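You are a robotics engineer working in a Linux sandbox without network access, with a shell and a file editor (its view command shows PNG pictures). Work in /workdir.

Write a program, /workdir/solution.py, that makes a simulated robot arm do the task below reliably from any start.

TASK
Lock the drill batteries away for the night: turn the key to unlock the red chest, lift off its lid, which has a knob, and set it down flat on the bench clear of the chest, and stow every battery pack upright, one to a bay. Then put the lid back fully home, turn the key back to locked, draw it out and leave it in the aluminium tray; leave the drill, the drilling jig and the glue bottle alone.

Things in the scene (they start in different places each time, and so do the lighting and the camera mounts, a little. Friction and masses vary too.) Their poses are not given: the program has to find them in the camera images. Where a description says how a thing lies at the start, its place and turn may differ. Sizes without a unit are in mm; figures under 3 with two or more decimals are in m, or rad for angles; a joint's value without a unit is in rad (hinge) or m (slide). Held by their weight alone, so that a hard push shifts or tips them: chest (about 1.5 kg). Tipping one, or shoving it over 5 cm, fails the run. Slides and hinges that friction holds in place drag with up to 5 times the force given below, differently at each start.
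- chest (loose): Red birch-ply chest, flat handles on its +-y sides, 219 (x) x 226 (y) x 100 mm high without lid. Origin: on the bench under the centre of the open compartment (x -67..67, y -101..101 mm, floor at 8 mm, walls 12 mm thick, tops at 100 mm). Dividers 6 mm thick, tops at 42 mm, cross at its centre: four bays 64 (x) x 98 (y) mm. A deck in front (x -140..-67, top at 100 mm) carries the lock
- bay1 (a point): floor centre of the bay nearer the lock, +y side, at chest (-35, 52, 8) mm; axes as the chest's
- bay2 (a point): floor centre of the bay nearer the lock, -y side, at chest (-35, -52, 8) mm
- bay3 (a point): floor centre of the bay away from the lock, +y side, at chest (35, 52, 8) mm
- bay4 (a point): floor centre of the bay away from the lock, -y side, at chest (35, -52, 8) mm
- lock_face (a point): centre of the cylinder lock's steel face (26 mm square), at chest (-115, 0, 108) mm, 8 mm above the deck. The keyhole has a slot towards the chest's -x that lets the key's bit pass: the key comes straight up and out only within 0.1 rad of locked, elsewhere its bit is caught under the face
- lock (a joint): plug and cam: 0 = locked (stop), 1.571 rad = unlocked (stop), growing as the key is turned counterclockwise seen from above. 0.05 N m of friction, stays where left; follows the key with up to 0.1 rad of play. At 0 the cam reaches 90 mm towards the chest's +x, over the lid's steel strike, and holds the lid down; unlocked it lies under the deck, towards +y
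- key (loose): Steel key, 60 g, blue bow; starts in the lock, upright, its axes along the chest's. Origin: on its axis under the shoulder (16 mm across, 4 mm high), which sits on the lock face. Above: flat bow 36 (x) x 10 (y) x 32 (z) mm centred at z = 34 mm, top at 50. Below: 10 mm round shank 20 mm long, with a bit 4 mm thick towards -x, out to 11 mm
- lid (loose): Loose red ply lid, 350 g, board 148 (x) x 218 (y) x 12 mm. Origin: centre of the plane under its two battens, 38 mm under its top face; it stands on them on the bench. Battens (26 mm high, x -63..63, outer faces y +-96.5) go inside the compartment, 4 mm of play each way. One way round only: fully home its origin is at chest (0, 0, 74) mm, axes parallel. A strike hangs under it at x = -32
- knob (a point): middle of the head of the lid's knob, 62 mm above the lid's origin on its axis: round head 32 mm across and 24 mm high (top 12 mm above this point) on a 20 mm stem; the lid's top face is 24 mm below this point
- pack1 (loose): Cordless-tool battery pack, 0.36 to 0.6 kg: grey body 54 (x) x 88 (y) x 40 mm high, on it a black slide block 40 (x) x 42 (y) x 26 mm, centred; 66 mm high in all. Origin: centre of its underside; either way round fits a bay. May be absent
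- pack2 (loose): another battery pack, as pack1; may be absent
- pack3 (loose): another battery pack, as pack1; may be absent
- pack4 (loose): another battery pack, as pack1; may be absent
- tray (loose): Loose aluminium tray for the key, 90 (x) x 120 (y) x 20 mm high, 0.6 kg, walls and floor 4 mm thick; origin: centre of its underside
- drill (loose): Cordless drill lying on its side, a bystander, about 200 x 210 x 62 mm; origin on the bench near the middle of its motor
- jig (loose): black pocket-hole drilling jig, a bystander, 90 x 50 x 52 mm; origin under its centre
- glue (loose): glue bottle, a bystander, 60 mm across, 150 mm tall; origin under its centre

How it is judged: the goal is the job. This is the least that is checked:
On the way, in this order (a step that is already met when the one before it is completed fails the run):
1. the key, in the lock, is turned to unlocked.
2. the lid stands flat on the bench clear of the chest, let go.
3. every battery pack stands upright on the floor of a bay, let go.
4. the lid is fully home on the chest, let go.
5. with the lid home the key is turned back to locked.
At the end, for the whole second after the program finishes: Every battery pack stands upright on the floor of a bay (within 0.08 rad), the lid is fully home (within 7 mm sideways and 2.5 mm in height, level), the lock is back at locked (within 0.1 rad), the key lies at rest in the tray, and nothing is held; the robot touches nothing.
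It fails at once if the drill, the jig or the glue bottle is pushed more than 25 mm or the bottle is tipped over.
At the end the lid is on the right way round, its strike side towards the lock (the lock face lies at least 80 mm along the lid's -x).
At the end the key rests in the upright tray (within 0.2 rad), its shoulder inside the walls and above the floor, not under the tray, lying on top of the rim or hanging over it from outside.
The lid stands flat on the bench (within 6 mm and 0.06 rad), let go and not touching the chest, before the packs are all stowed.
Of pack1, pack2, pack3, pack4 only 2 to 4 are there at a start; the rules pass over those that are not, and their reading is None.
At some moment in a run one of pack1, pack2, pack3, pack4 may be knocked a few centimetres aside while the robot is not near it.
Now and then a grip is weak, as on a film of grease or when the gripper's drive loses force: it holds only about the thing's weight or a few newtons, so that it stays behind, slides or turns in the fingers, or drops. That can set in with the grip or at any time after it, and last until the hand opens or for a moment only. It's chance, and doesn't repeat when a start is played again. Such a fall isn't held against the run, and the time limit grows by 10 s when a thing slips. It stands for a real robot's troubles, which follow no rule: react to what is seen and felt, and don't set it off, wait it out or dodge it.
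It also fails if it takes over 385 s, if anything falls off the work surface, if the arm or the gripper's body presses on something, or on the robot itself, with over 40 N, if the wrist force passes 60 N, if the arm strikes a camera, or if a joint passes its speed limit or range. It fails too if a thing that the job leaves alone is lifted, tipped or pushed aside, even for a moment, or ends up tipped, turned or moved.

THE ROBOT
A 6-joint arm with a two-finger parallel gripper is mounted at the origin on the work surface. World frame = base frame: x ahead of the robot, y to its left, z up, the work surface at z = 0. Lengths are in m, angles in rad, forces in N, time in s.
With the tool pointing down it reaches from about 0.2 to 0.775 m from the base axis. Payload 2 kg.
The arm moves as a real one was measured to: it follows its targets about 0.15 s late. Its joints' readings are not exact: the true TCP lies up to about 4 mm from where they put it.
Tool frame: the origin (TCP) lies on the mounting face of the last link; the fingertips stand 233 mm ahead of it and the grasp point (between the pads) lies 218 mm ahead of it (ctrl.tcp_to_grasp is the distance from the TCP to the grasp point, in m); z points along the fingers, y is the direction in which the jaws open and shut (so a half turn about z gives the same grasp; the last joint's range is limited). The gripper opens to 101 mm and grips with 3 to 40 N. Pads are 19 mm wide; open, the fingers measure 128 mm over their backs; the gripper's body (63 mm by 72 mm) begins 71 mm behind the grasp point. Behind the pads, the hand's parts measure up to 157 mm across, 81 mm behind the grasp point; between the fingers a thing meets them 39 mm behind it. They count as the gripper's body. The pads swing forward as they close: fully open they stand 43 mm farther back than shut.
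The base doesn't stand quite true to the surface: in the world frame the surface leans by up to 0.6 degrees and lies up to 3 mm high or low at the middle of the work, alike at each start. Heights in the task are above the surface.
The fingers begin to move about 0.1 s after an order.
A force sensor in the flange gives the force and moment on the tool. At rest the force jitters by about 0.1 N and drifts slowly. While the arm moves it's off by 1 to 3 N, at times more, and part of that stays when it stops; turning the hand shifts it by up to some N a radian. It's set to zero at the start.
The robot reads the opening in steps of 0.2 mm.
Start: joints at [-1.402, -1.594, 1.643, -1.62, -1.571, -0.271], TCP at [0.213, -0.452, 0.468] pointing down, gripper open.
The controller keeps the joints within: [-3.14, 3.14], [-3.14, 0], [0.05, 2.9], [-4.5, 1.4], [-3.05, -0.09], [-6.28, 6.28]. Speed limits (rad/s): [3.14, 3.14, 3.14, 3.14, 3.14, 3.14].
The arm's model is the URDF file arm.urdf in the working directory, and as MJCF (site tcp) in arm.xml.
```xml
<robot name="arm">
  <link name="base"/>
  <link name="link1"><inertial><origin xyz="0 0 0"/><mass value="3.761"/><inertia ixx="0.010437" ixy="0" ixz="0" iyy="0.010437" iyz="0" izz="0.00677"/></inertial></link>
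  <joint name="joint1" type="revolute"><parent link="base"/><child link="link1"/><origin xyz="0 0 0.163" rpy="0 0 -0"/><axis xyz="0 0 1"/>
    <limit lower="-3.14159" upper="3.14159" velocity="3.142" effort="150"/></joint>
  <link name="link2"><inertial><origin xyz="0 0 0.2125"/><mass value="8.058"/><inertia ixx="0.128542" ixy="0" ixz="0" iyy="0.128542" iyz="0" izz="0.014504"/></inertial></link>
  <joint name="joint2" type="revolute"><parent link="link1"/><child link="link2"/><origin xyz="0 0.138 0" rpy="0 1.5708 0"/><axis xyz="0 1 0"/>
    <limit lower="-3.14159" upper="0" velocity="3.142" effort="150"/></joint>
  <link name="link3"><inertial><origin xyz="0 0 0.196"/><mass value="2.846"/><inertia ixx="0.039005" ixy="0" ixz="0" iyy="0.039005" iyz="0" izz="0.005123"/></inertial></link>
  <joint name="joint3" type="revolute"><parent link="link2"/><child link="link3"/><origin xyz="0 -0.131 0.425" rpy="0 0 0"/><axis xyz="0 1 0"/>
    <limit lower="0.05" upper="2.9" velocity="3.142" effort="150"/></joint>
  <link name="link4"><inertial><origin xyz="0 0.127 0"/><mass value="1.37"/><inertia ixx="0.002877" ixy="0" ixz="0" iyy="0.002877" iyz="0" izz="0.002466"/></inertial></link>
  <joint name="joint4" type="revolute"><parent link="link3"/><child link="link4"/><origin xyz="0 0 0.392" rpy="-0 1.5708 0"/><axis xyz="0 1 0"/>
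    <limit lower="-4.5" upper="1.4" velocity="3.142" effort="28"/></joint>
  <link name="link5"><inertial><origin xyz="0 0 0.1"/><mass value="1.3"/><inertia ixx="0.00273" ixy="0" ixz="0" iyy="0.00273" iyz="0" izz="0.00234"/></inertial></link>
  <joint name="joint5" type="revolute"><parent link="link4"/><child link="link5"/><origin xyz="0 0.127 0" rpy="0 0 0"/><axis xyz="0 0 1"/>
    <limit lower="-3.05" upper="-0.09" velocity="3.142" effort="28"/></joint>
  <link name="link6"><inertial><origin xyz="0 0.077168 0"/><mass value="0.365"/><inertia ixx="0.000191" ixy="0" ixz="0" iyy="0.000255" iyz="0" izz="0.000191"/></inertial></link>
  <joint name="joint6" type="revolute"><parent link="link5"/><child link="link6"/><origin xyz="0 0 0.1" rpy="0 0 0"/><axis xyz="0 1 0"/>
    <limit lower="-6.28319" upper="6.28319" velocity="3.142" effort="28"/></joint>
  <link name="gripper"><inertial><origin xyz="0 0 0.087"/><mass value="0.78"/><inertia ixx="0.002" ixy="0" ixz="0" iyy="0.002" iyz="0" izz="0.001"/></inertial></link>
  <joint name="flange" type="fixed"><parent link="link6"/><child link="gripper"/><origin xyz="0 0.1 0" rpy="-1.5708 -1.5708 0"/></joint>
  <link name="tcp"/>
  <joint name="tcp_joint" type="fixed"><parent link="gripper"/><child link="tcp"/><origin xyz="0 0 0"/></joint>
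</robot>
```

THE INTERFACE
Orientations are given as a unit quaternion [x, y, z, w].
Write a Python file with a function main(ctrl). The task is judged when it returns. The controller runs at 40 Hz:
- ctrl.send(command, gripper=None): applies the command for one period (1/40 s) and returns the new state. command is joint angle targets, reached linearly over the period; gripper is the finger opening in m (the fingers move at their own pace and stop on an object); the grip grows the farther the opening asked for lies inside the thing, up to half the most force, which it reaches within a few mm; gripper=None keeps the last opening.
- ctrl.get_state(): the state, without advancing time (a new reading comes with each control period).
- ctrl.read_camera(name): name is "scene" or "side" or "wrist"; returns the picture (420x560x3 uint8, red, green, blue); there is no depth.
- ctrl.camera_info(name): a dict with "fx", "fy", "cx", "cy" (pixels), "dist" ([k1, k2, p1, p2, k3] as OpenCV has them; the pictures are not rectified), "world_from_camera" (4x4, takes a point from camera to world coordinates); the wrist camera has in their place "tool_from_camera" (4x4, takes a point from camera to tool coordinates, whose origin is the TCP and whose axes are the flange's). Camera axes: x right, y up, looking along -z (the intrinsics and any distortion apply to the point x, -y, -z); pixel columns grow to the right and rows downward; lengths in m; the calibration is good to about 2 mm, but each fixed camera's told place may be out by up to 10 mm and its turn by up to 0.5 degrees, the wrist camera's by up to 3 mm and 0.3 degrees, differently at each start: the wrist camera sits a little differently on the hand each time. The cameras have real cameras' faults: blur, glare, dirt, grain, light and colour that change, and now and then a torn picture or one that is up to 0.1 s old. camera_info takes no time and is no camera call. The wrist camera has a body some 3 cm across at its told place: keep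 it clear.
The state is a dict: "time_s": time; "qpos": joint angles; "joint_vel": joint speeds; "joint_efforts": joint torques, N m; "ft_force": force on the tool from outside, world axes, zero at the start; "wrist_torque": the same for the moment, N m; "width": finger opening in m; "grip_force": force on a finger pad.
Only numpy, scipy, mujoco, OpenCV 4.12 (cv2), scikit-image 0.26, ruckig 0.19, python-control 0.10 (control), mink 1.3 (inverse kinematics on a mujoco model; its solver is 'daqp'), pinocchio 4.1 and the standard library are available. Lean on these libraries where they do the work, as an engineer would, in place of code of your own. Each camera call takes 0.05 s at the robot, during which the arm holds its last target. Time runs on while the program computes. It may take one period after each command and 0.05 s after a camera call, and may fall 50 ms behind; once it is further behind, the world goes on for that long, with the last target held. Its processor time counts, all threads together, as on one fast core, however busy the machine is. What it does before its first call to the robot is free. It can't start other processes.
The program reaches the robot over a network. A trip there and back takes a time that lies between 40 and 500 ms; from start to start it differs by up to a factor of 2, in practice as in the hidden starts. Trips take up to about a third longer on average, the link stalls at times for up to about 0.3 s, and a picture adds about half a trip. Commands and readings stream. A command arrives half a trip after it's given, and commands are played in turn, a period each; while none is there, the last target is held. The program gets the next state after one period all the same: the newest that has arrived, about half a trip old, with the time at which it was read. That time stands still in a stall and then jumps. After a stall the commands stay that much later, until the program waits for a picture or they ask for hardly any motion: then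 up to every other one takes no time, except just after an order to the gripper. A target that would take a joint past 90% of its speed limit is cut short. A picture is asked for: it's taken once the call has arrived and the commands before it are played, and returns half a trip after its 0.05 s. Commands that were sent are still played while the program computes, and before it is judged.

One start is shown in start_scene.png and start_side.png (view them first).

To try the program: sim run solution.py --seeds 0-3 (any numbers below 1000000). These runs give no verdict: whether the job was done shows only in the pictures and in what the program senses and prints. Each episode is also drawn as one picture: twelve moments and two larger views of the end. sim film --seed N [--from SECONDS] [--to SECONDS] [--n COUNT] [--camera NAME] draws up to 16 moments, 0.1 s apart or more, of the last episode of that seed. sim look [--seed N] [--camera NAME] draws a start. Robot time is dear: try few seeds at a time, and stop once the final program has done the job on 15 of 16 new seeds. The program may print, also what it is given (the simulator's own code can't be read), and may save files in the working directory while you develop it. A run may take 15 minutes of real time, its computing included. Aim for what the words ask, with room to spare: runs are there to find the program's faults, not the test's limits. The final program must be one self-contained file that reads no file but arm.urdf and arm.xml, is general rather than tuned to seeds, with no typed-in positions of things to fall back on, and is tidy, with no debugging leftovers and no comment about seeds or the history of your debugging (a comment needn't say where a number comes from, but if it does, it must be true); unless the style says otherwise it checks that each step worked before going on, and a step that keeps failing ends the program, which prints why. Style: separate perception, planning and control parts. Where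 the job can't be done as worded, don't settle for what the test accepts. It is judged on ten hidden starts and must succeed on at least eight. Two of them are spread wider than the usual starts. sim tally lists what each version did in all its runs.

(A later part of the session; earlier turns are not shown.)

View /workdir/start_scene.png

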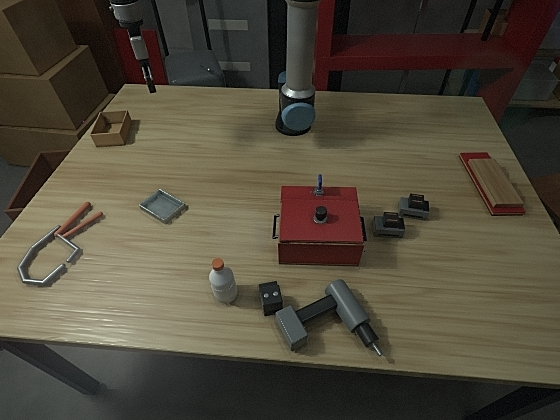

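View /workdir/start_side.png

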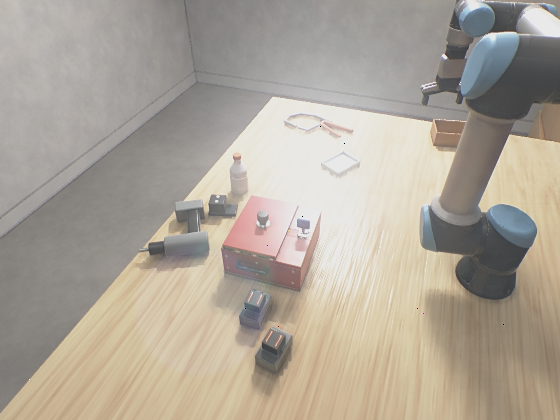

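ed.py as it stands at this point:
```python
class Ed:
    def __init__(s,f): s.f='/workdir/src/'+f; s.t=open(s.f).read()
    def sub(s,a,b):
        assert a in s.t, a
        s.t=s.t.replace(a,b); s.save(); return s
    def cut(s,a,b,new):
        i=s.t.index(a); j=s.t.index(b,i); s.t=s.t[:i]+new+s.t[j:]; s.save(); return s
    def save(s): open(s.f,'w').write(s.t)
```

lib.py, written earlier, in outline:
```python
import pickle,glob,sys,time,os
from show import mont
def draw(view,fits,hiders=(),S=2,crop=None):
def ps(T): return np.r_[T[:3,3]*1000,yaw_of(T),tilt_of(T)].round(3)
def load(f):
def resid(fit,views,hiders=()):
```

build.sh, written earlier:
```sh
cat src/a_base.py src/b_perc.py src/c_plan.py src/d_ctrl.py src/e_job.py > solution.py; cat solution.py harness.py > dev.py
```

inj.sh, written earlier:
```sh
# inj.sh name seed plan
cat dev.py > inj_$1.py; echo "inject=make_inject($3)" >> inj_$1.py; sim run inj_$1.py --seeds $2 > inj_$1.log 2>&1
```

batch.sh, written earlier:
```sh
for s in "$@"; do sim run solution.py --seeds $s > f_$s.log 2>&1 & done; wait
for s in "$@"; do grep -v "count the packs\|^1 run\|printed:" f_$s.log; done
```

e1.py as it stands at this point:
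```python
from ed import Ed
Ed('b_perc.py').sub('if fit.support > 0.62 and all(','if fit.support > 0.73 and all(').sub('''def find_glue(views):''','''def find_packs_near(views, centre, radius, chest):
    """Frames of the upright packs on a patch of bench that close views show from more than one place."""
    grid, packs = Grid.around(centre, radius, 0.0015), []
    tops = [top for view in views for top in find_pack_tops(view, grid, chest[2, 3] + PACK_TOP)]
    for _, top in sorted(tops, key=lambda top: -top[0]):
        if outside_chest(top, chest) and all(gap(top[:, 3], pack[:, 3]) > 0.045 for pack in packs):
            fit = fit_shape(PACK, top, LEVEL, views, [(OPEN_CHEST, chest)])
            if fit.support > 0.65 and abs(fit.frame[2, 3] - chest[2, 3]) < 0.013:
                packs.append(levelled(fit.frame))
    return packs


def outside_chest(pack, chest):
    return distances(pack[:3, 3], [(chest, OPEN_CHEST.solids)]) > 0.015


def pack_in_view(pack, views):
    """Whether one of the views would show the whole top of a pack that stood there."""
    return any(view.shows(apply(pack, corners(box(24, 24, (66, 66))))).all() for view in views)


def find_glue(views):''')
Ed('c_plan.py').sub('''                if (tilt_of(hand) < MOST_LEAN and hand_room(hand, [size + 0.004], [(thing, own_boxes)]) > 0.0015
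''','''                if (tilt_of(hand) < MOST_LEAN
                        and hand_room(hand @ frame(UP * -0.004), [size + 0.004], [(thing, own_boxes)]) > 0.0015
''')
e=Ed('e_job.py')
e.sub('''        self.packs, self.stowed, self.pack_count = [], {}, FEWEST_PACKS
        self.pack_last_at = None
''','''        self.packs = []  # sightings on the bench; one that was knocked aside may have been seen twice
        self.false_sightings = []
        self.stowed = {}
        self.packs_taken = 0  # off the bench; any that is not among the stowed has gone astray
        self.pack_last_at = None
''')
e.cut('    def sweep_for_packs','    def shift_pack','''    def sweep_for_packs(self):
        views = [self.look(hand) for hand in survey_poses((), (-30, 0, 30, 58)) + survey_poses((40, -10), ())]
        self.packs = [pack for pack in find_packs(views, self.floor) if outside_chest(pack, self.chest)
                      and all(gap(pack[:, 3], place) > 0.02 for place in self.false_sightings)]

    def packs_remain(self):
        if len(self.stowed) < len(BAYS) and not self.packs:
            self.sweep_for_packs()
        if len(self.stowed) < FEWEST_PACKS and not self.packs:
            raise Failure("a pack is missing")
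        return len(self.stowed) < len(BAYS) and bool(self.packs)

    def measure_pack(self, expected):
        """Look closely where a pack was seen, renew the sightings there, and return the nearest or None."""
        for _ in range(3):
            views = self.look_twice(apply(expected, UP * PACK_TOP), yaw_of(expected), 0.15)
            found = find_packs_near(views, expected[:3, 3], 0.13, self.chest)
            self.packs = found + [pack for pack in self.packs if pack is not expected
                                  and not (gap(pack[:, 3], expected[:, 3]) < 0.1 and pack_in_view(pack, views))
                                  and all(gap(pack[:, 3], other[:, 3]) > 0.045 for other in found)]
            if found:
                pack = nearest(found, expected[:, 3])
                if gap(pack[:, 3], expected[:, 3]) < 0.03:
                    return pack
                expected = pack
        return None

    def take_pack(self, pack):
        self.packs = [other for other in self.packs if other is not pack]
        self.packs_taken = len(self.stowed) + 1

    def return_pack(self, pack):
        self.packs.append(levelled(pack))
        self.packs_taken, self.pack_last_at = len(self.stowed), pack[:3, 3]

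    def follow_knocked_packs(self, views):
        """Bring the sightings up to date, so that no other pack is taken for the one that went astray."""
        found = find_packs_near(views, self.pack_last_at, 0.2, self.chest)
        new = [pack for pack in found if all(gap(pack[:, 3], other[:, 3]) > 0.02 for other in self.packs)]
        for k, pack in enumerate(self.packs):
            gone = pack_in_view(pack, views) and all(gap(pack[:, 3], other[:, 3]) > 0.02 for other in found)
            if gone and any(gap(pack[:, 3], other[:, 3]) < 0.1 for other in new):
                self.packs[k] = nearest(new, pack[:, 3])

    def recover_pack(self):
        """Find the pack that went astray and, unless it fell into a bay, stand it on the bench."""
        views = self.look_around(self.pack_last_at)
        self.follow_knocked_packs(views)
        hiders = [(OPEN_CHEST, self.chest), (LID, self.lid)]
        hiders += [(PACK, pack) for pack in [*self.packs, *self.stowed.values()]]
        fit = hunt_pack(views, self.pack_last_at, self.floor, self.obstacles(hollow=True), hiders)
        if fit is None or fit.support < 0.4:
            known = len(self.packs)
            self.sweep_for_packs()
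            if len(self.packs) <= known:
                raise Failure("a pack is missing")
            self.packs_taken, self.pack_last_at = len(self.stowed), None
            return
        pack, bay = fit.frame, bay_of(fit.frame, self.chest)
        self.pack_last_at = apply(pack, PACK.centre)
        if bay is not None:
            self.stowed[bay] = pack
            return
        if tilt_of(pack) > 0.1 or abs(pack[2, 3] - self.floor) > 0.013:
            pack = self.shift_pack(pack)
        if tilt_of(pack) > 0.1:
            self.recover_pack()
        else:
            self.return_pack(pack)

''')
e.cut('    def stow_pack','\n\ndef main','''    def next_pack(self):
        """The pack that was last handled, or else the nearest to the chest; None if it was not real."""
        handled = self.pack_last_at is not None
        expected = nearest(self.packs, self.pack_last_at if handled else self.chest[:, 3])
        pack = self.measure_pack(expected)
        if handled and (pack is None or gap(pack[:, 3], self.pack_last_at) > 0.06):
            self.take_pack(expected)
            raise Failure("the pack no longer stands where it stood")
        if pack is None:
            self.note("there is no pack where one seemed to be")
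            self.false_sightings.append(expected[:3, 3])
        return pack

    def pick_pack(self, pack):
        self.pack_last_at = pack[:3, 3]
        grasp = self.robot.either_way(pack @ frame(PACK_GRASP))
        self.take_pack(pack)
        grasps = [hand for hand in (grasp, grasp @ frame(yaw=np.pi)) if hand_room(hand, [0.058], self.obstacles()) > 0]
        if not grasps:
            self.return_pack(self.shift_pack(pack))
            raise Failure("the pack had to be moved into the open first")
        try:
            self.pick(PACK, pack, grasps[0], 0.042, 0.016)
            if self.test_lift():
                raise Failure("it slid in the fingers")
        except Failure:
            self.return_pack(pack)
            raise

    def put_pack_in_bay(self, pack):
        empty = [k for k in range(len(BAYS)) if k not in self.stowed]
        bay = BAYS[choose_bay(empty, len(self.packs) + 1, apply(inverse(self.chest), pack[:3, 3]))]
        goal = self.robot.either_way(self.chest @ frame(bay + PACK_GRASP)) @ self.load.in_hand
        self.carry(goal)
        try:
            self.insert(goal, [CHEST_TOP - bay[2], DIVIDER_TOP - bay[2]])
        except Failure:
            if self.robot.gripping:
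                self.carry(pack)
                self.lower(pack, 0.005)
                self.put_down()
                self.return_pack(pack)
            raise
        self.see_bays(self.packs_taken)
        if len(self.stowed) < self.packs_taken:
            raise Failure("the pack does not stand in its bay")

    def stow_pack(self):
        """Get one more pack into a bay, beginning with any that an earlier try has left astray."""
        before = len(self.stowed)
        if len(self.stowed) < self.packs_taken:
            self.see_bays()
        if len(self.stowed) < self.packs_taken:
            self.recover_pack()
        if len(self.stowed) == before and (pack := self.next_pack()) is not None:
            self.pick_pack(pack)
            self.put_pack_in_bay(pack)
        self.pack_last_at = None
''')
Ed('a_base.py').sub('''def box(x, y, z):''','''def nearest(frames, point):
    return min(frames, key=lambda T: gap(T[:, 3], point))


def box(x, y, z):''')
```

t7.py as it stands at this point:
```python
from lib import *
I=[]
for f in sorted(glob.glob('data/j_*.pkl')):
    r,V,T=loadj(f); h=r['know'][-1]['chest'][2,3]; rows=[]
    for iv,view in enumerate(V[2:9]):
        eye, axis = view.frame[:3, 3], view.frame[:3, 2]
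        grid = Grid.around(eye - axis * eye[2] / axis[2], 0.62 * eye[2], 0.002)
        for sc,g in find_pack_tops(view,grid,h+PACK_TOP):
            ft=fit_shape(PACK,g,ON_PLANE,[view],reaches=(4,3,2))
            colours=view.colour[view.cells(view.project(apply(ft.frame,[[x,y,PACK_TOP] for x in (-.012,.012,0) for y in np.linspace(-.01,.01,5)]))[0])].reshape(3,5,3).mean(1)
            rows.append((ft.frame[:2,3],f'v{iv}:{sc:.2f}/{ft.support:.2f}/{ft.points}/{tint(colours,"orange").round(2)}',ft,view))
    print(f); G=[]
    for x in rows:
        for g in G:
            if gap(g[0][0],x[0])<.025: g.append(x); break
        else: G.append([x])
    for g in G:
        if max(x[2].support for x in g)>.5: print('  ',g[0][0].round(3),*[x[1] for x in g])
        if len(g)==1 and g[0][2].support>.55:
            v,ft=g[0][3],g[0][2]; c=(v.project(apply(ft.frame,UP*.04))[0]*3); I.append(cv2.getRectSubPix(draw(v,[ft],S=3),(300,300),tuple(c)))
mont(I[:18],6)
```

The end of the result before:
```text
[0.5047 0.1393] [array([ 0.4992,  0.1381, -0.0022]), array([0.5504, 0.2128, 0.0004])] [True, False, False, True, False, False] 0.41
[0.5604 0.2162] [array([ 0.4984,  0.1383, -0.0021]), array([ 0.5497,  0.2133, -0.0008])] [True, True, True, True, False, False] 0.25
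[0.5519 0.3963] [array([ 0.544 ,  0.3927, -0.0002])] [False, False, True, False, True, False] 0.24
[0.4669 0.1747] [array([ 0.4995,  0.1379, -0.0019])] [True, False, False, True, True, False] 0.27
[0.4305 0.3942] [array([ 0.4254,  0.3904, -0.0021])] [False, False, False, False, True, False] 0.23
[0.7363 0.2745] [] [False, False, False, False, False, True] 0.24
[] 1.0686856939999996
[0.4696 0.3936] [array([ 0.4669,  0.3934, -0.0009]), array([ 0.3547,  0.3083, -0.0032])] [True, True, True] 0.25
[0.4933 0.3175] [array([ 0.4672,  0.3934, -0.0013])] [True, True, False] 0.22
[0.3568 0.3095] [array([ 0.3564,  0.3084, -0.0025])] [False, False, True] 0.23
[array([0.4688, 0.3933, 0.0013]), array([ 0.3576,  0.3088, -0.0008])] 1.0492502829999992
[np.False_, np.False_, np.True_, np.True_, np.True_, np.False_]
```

```bash
cd /workdir && cat > e1.py <<'E'
from ed import Ed
Ed('e_job.py').sub("if len(self.stowed) == before and (pack","if len(self.stowed) == before and self.packs and (pack")
E
python3 e1.py; sh build.sh; cat inj.sh; (sh inj.sh a 1009 "{('pack',1):(0.12,0.002)}"; sleep 1) > /dev/null 2>&1 & sh batch.sh 1011; wait; sleep 60; while pgrep -f "sim run" >/dev/null; do sleep 5; done; cat inj_a.log
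```

```text
# inj.sh name seed plan
cat dev.py > inj_$1.py; echo "inject=make_inject($3)" >> inj_$1.py; sim run inj_$1.py --seeds $2 > inj_$1.log 2>&1
seed 1011: ran (208.51 s, 9.37 s of it while the program computed)
  peaks (forces smoothed over 0.04 s; joint_speed as a share of its limit): {'wrist_N': 17.7, 'joint_speed': 0.68}
     17.2 s  done: survey the bench
     30.6 s  done: measure the chest
     44.0 s  done: unlock the chest
     57.3 s  it has moved in the fingers
     70.7 s  done: set the lid aside
     73.0 s  done: look into the chest
    103.8 s  done: stow a pack
    131.3 s  done: stow a pack
    168.0 s  done: put the lid home
    171.6 s  done: measure the tray
    185.2 s  done: lock the chest
    205.2 s  done: leave the key in the tray
seed 1011 drawn, picture: /workdir/pics/film_48_1011.png
seed 1009: ran (274.62 s, 13.01 s of it while the program computed)
  peaks (forces smoothed over 0.04 s; joint_speed as a share of its limit): {'wrist_N': 14.53, 'joint_speed': 0.69}
  printed:
     17.0 s  done: survey the bench
     29.6 s  done: measure the chest
     42.9 s  done: unlock the chest
     68.1 s  done: set the lid aside
     70.4 s  done: look into the chest
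     70.4 s  done: count the packs
    INJECT 81.2
     83.5 s  failed to stow a pack: it slipped out of the fingers
    124.7 s  done: stow a pack
    124.7 s  done: count the packs
    152.7 s  done: stow a pack
    152.7 s  done: count the packs
    180.3 s  done: stow a pack
    180.3 s  done: count the packs
    210.8 s  done: stow a pack
    210.8 s  done: count the packs
    233.8 s  done: put the lid home
    238.0 s  done: measure the tray
    251.3 s  done: lock the chest
    270.9 s  done: leave the key in the tray
    data/j_1208982.pkl
seed 1009 drawn, picture: /workdir/pics/film_47_1009.png
1 run
```

```bash
cd /workdir && sh batch.sh 1012 1013 1014 1015 | grep -v "done: \(survey\|measure\|look\)"
```

```text
seed 1012: ran (250.68 s, 10.32 s of it while the program computed)
  peaks (forces smoothed over 0.04 s; joint_speed as a share of its limit): {'wrist_N': 20.88, 'joint_speed': 0.68}
     43.5 s  failed to unlock the chest: no stop was felt (0.08 N m); the key stands at 1.56 rad
     52.1 s  done: unlock the chest
     78.7 s  done: set the lid aside
    109.6 s  done: stow a pack
    137.0 s  done: stow a pack
    170.6 s  done: stow a pack
    209.8 s  done: put the lid home
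    227.8 s  done: lock the chest
    247.4 s  done: leave the key in the tray
seed 1012 drawn, picture: /workdir/pics/film_49_1012.png
seed 1013: ran (405.71 s, 39.33 s of it while the program computed)
  peaks (forces smoothed over 0.04 s; joint_speed as a share of its limit): {'wrist_N': 22.94, 'joint_speed': 0.68}
     45.1 s  done: unlock the chest
     55.4 s  failed to set the lid aside: it slid in the fingers
     69.7 s  failed to set the lid aside: it slid in the fingers
    100.4 s  done: set the lid aside
    136.8 s  done: stow a pack
    167.2 s  done: stow a pack
    198.9 s  done: stow a pack
    218.3 s  failed to stow a pack: the hand does not fit there
    256.4 s  failed to stow a pack: the hand does not fit there
    293.4 s  failed to stow a pack: the hand does not fit there
    330.2 s  failed to stow a pack: the hand does not fit there
    366.7 s  failed to stow a pack: the hand does not fit there
    403.7 s  failed to stow a pack: the hand does not fit there
    Stopped: could not stow a pack in 6 tries: the hand does not fit there
seed 1013 drawn, picture: /workdir/pics/film_51_1013.png
seed 1014: ran (223.73 s, 11.05 s of it while the program computed)
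  peaks (forces smoothed over 0.04 s; joint_speed as a share of its limit): {'wrist_N': 14.85, 'joint_speed': 0.69}
     45.0 s  done: unlock the chest
     74.2 s  done: set the lid aside
    108.3 s  done: stow a pack
    138.6 s  done: stow a pack
    182.6 s  done: put the lid home
    200.4 s  done: lock the chest
    220.4 s  done: leave the key in the tray
seed 1014 drawn, picture: /workdir/pics/film_50_1014.png
seed 1015: ran (273.62 s, 9.77 s of it while the program computed)
  peaks (forces smoothed over 0.04 s; joint_speed as a share of its limit): {'wrist_N': 24.67, 'joint_speed': 0.68}
     44.9 s  done: unlock the chest
     70.5 s  done: set the lid aside
     99.6 s  done: stow a pack
    113.7 s  failed to stow a pack: it slid in the fingers
    147.5 s  done: stow a pack
    178.7 s  done: stow a pack
    208.9 s  done: stow a pack
    232.4 s  done: put the lid home
    249.8 s  done: lock the chest
    270.0 s  done: leave the key in the tray
seed 1015 drawn, picture: /workdir/pics/film_52_1015.png
```

View /workdir/pics/film_51_1013.png

```bash
cd /workdir && sim film --seed 1013 --from 199 --to 232 --n 16 --camera wrist;  sim film --seed 1013 --from 49 --to 72 --n 16 --camera wrist
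```

View /workdir/pics/part_7_1013.png

View /workdir/pics/part_8_1013.png

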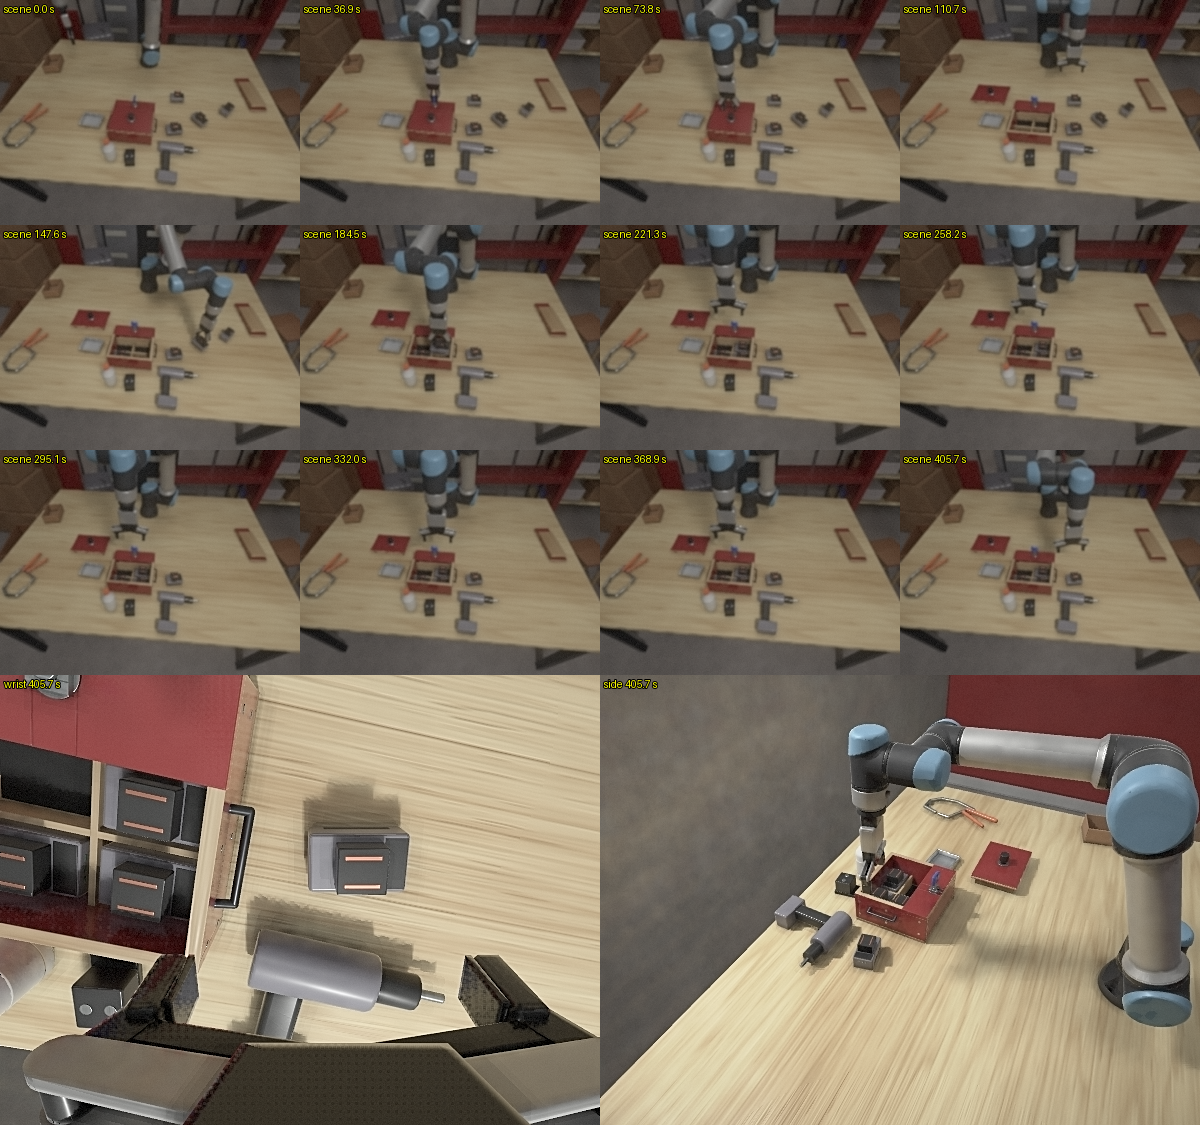

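```text
picture: /workdir/pics/part_7_1013.png
picture: /workdir/pics/part_8_1013.png
```

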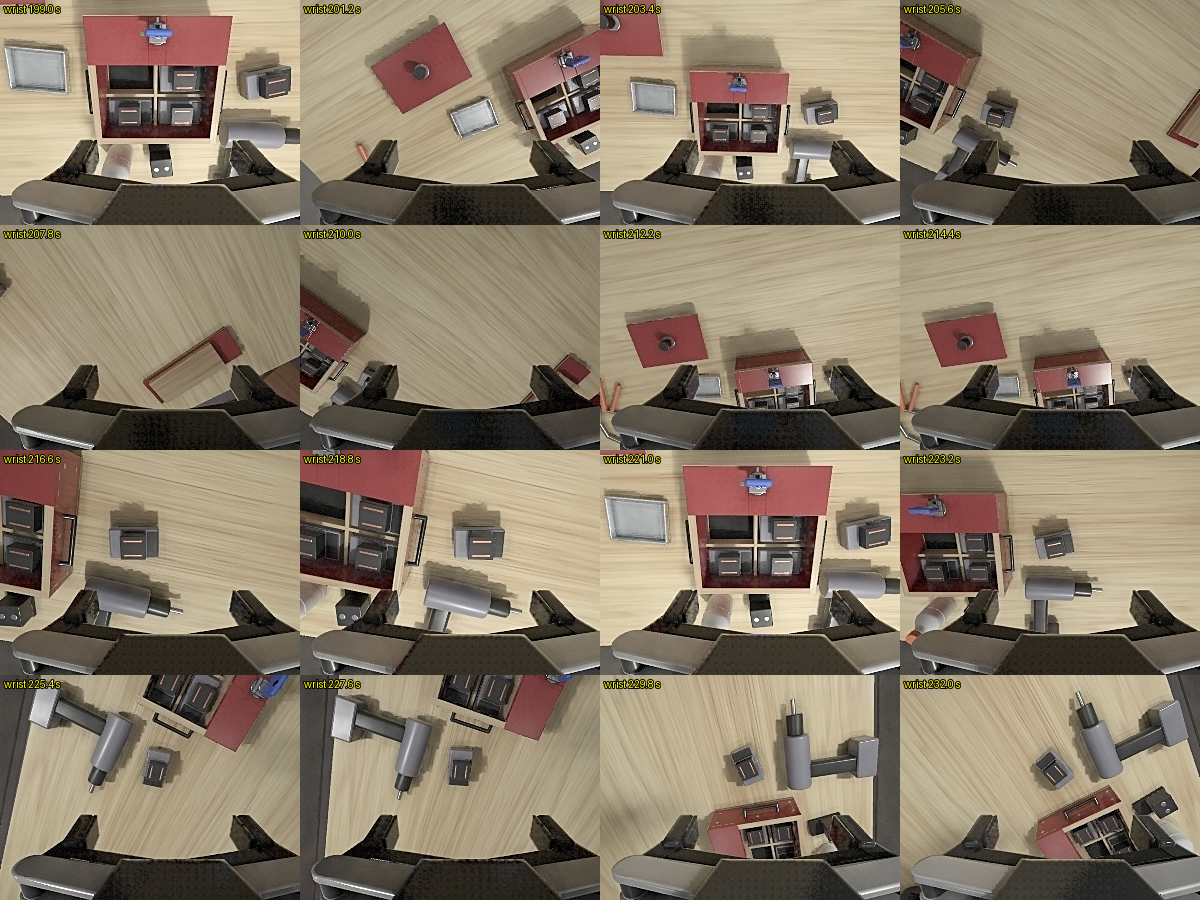

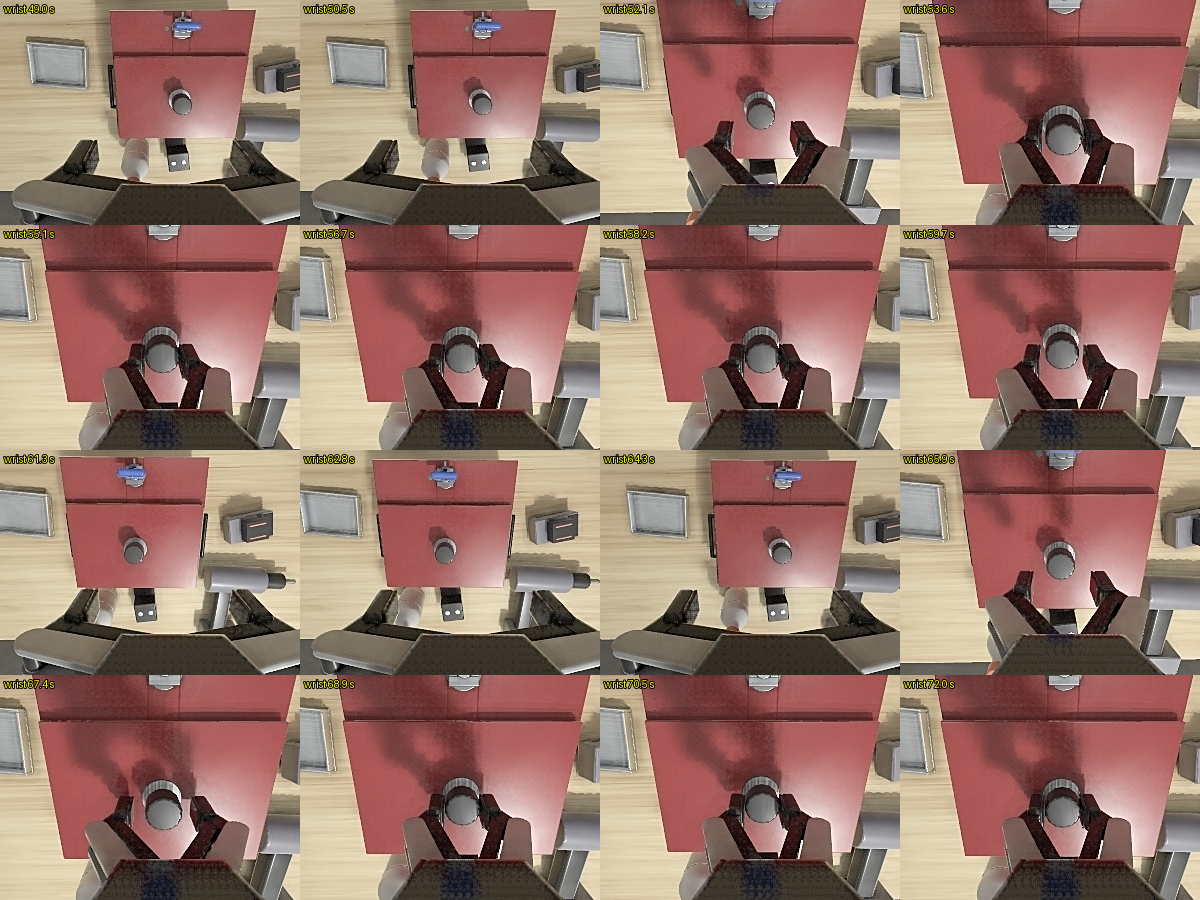

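```bash
cd /workdir && cat > so.txt <<'E'
def run(self):
    self.attempt("survey the bench", self.survey)
    print([p[:3,3] for p in self.packs]); self.robot.picture()
Job.run=run
E
cat dev.py so.txt > so.py; sim run so.py --seeds 1013 | tee so.log; F=$(grep -o 'data/j_[0-9]*.pkl' so.log); sed "s#sorted(glob.glob('data/j_\*.pkl'))#['$F']#; s/>.5: print/>.3: print/; s/^mont.*/mont([v.image for v in V[2:9]],4)/" t7.py > t9.py; python3 t9.py
```

View /workdir/m.png

```text
seed 1013: ran (24.02 s, 4.07 s of it while the program computed)
  peaks (forces smoothed over 0.04 s; joint_speed as a share of its limit): {'wrist_N': 2.94, 'joint_speed': 0.66}
  printed:
     17.9 s  done: survey the bench
    [array([0.5684, 0.3368, 0.0029]), array([0.477 , 0.5168, 0.0029]), array([0.3992, 0.2137, 0.0029])]
    data/j_1182793.pkl
seed 1013 drawn, picture: /workdir/pics/film_53_1013.png
1 run
data/j_1182793.pkl
   [0.401 0.21 ] v1:0.87/0.91/157/[0.37 0.37 0.07] v2:0.88/0.92/157/[0.37 0.33 0.15]
   [0.567 0.339] v3:0.90/0.94/157/[0.32 0.29 0.09] v4:0.94/0.91/166/[0.36 0.36 0.07]
   [0.477 0.517] v3:0.89/0.92/158/[0.39 0.42 0.13]
   [ 0.584 -0.019] v5:0.50/0.61/166/[ 0.3   0.48 -0.74]
   [ 0.571 -0.565] v6:0.55/0.44/166/[0.77 0.39 0.4 ]
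```

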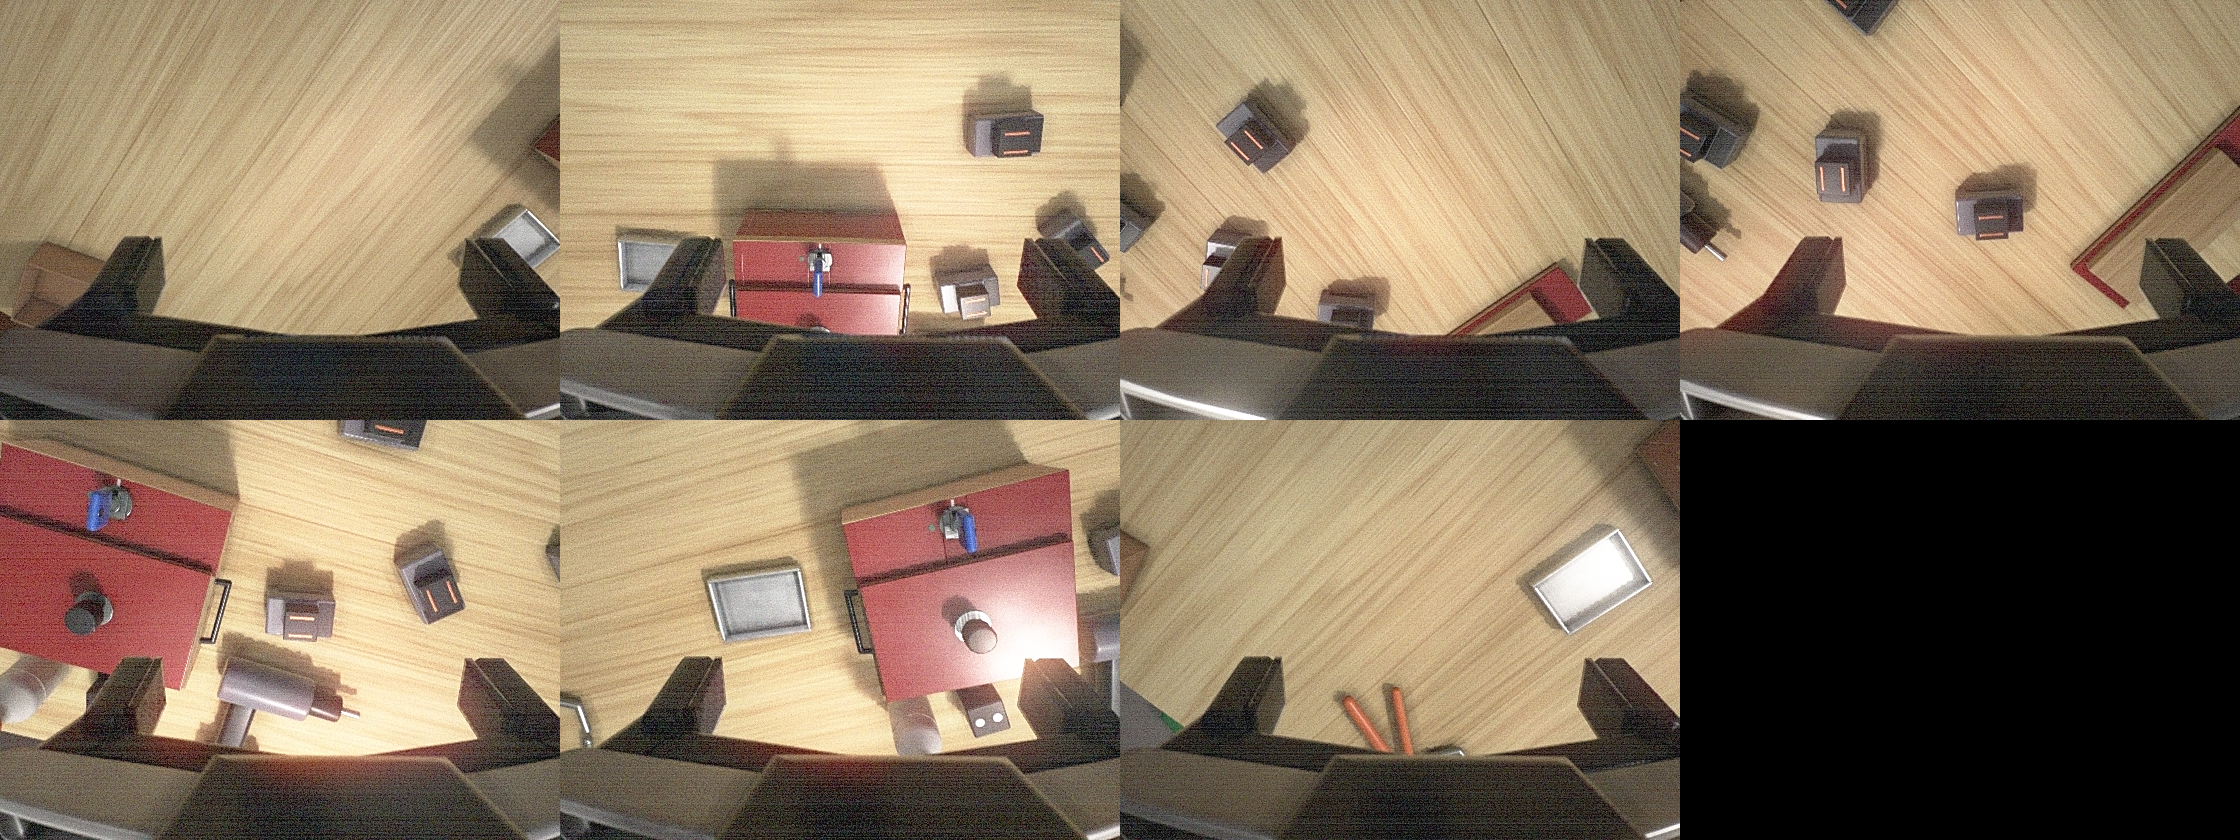

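```bash
cd /workdir && cat > t10.py <<'E'
from lib import *
r,V,T=loadj('data/j_1182793.pkl'); view=V[6]; h=r['know'][-1]['chest'][2,3]
grid=Grid.around([.6,.19],.1,.002); colours,seen=grid.rectify(view,h+PACK_TOP)
warm, orange = np.sqrt(colours[..., 0] + 4), tint(colours, "orange")
for yaw in np.radians(np.arange(0,180,12)):
    x, y = grid.stencil(0.027, yaw)
    top = grid.inside(x, y, 0.018, 0.019)
    strips = cv2.GaussianBlur(grid.inside(np.abs(x) - 0.012, y, 0.0017, 0.015), (0, 0), 0.001 / grid.cell)
    pattern = top * (strips - (top * strips).sum() / top.sum())
    spread = np.sqrt(np.maximum(mean_under(warm ** 2, top) - mean_under(warm, top) ** 2, 0) + 0.05)
    pattern /= np.sqrt((pattern ** 2).sum() * top.sum())
    s=cv2.filter2D(warm, -1, pattern) / spread; i=np.unravel_index(s.argmax(),s.shape); print(round(yaw,2),s[i],grid.xy[i],cv2.filter2D(orange, -1, pattern)[i])
cv2.imwrite('m.png',cv2.resize(colours[...,::-1],None,fx=6,fy=6,interpolation=0))
E
python3 t10.py
```

View /workdir/m.png

```text
0.0 0.5968864 [0.65 0.19] 0.016072158
0.21 0.8682867 [0.65 0.19] 0.0065632667
0.42 0.5303234 [0.65 0.19] 0.015450019
0.63 0.2667947 [0.626 0.178] -0.008781245
0.84 0.20757799 [0.628 0.172] 0.00061836053
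1.05 0.20715469 [0.566 0.208] -0.008837399
1.26 0.27301908 [0.668 0.15 ] 0.01474406
1.47 0.29599825 [0.668 0.152] 0.010740105
1.68 0.2728433 [0.638 0.146] 0.011401672
1.88 0.26298237 [0.64  0.146] 0.01086025
2.09 0.24730358 [0.616 0.164] -0.018907314
2.3 0.26332337 [0.616 0.162] -0.019278947
2.51 0.26075873 [0.618 0.16 ] -0.020274958
2.72 0.25038904 [0.624 0.198] -0.008722853
2.93 0.32116923 [0.624 0.192] -0.013491737
[ WARN:0@0.697] global loadsave.cpp:1063 imwrite_ Unsupported depth image for selected encoder is fallbacked to CV_8U.
```

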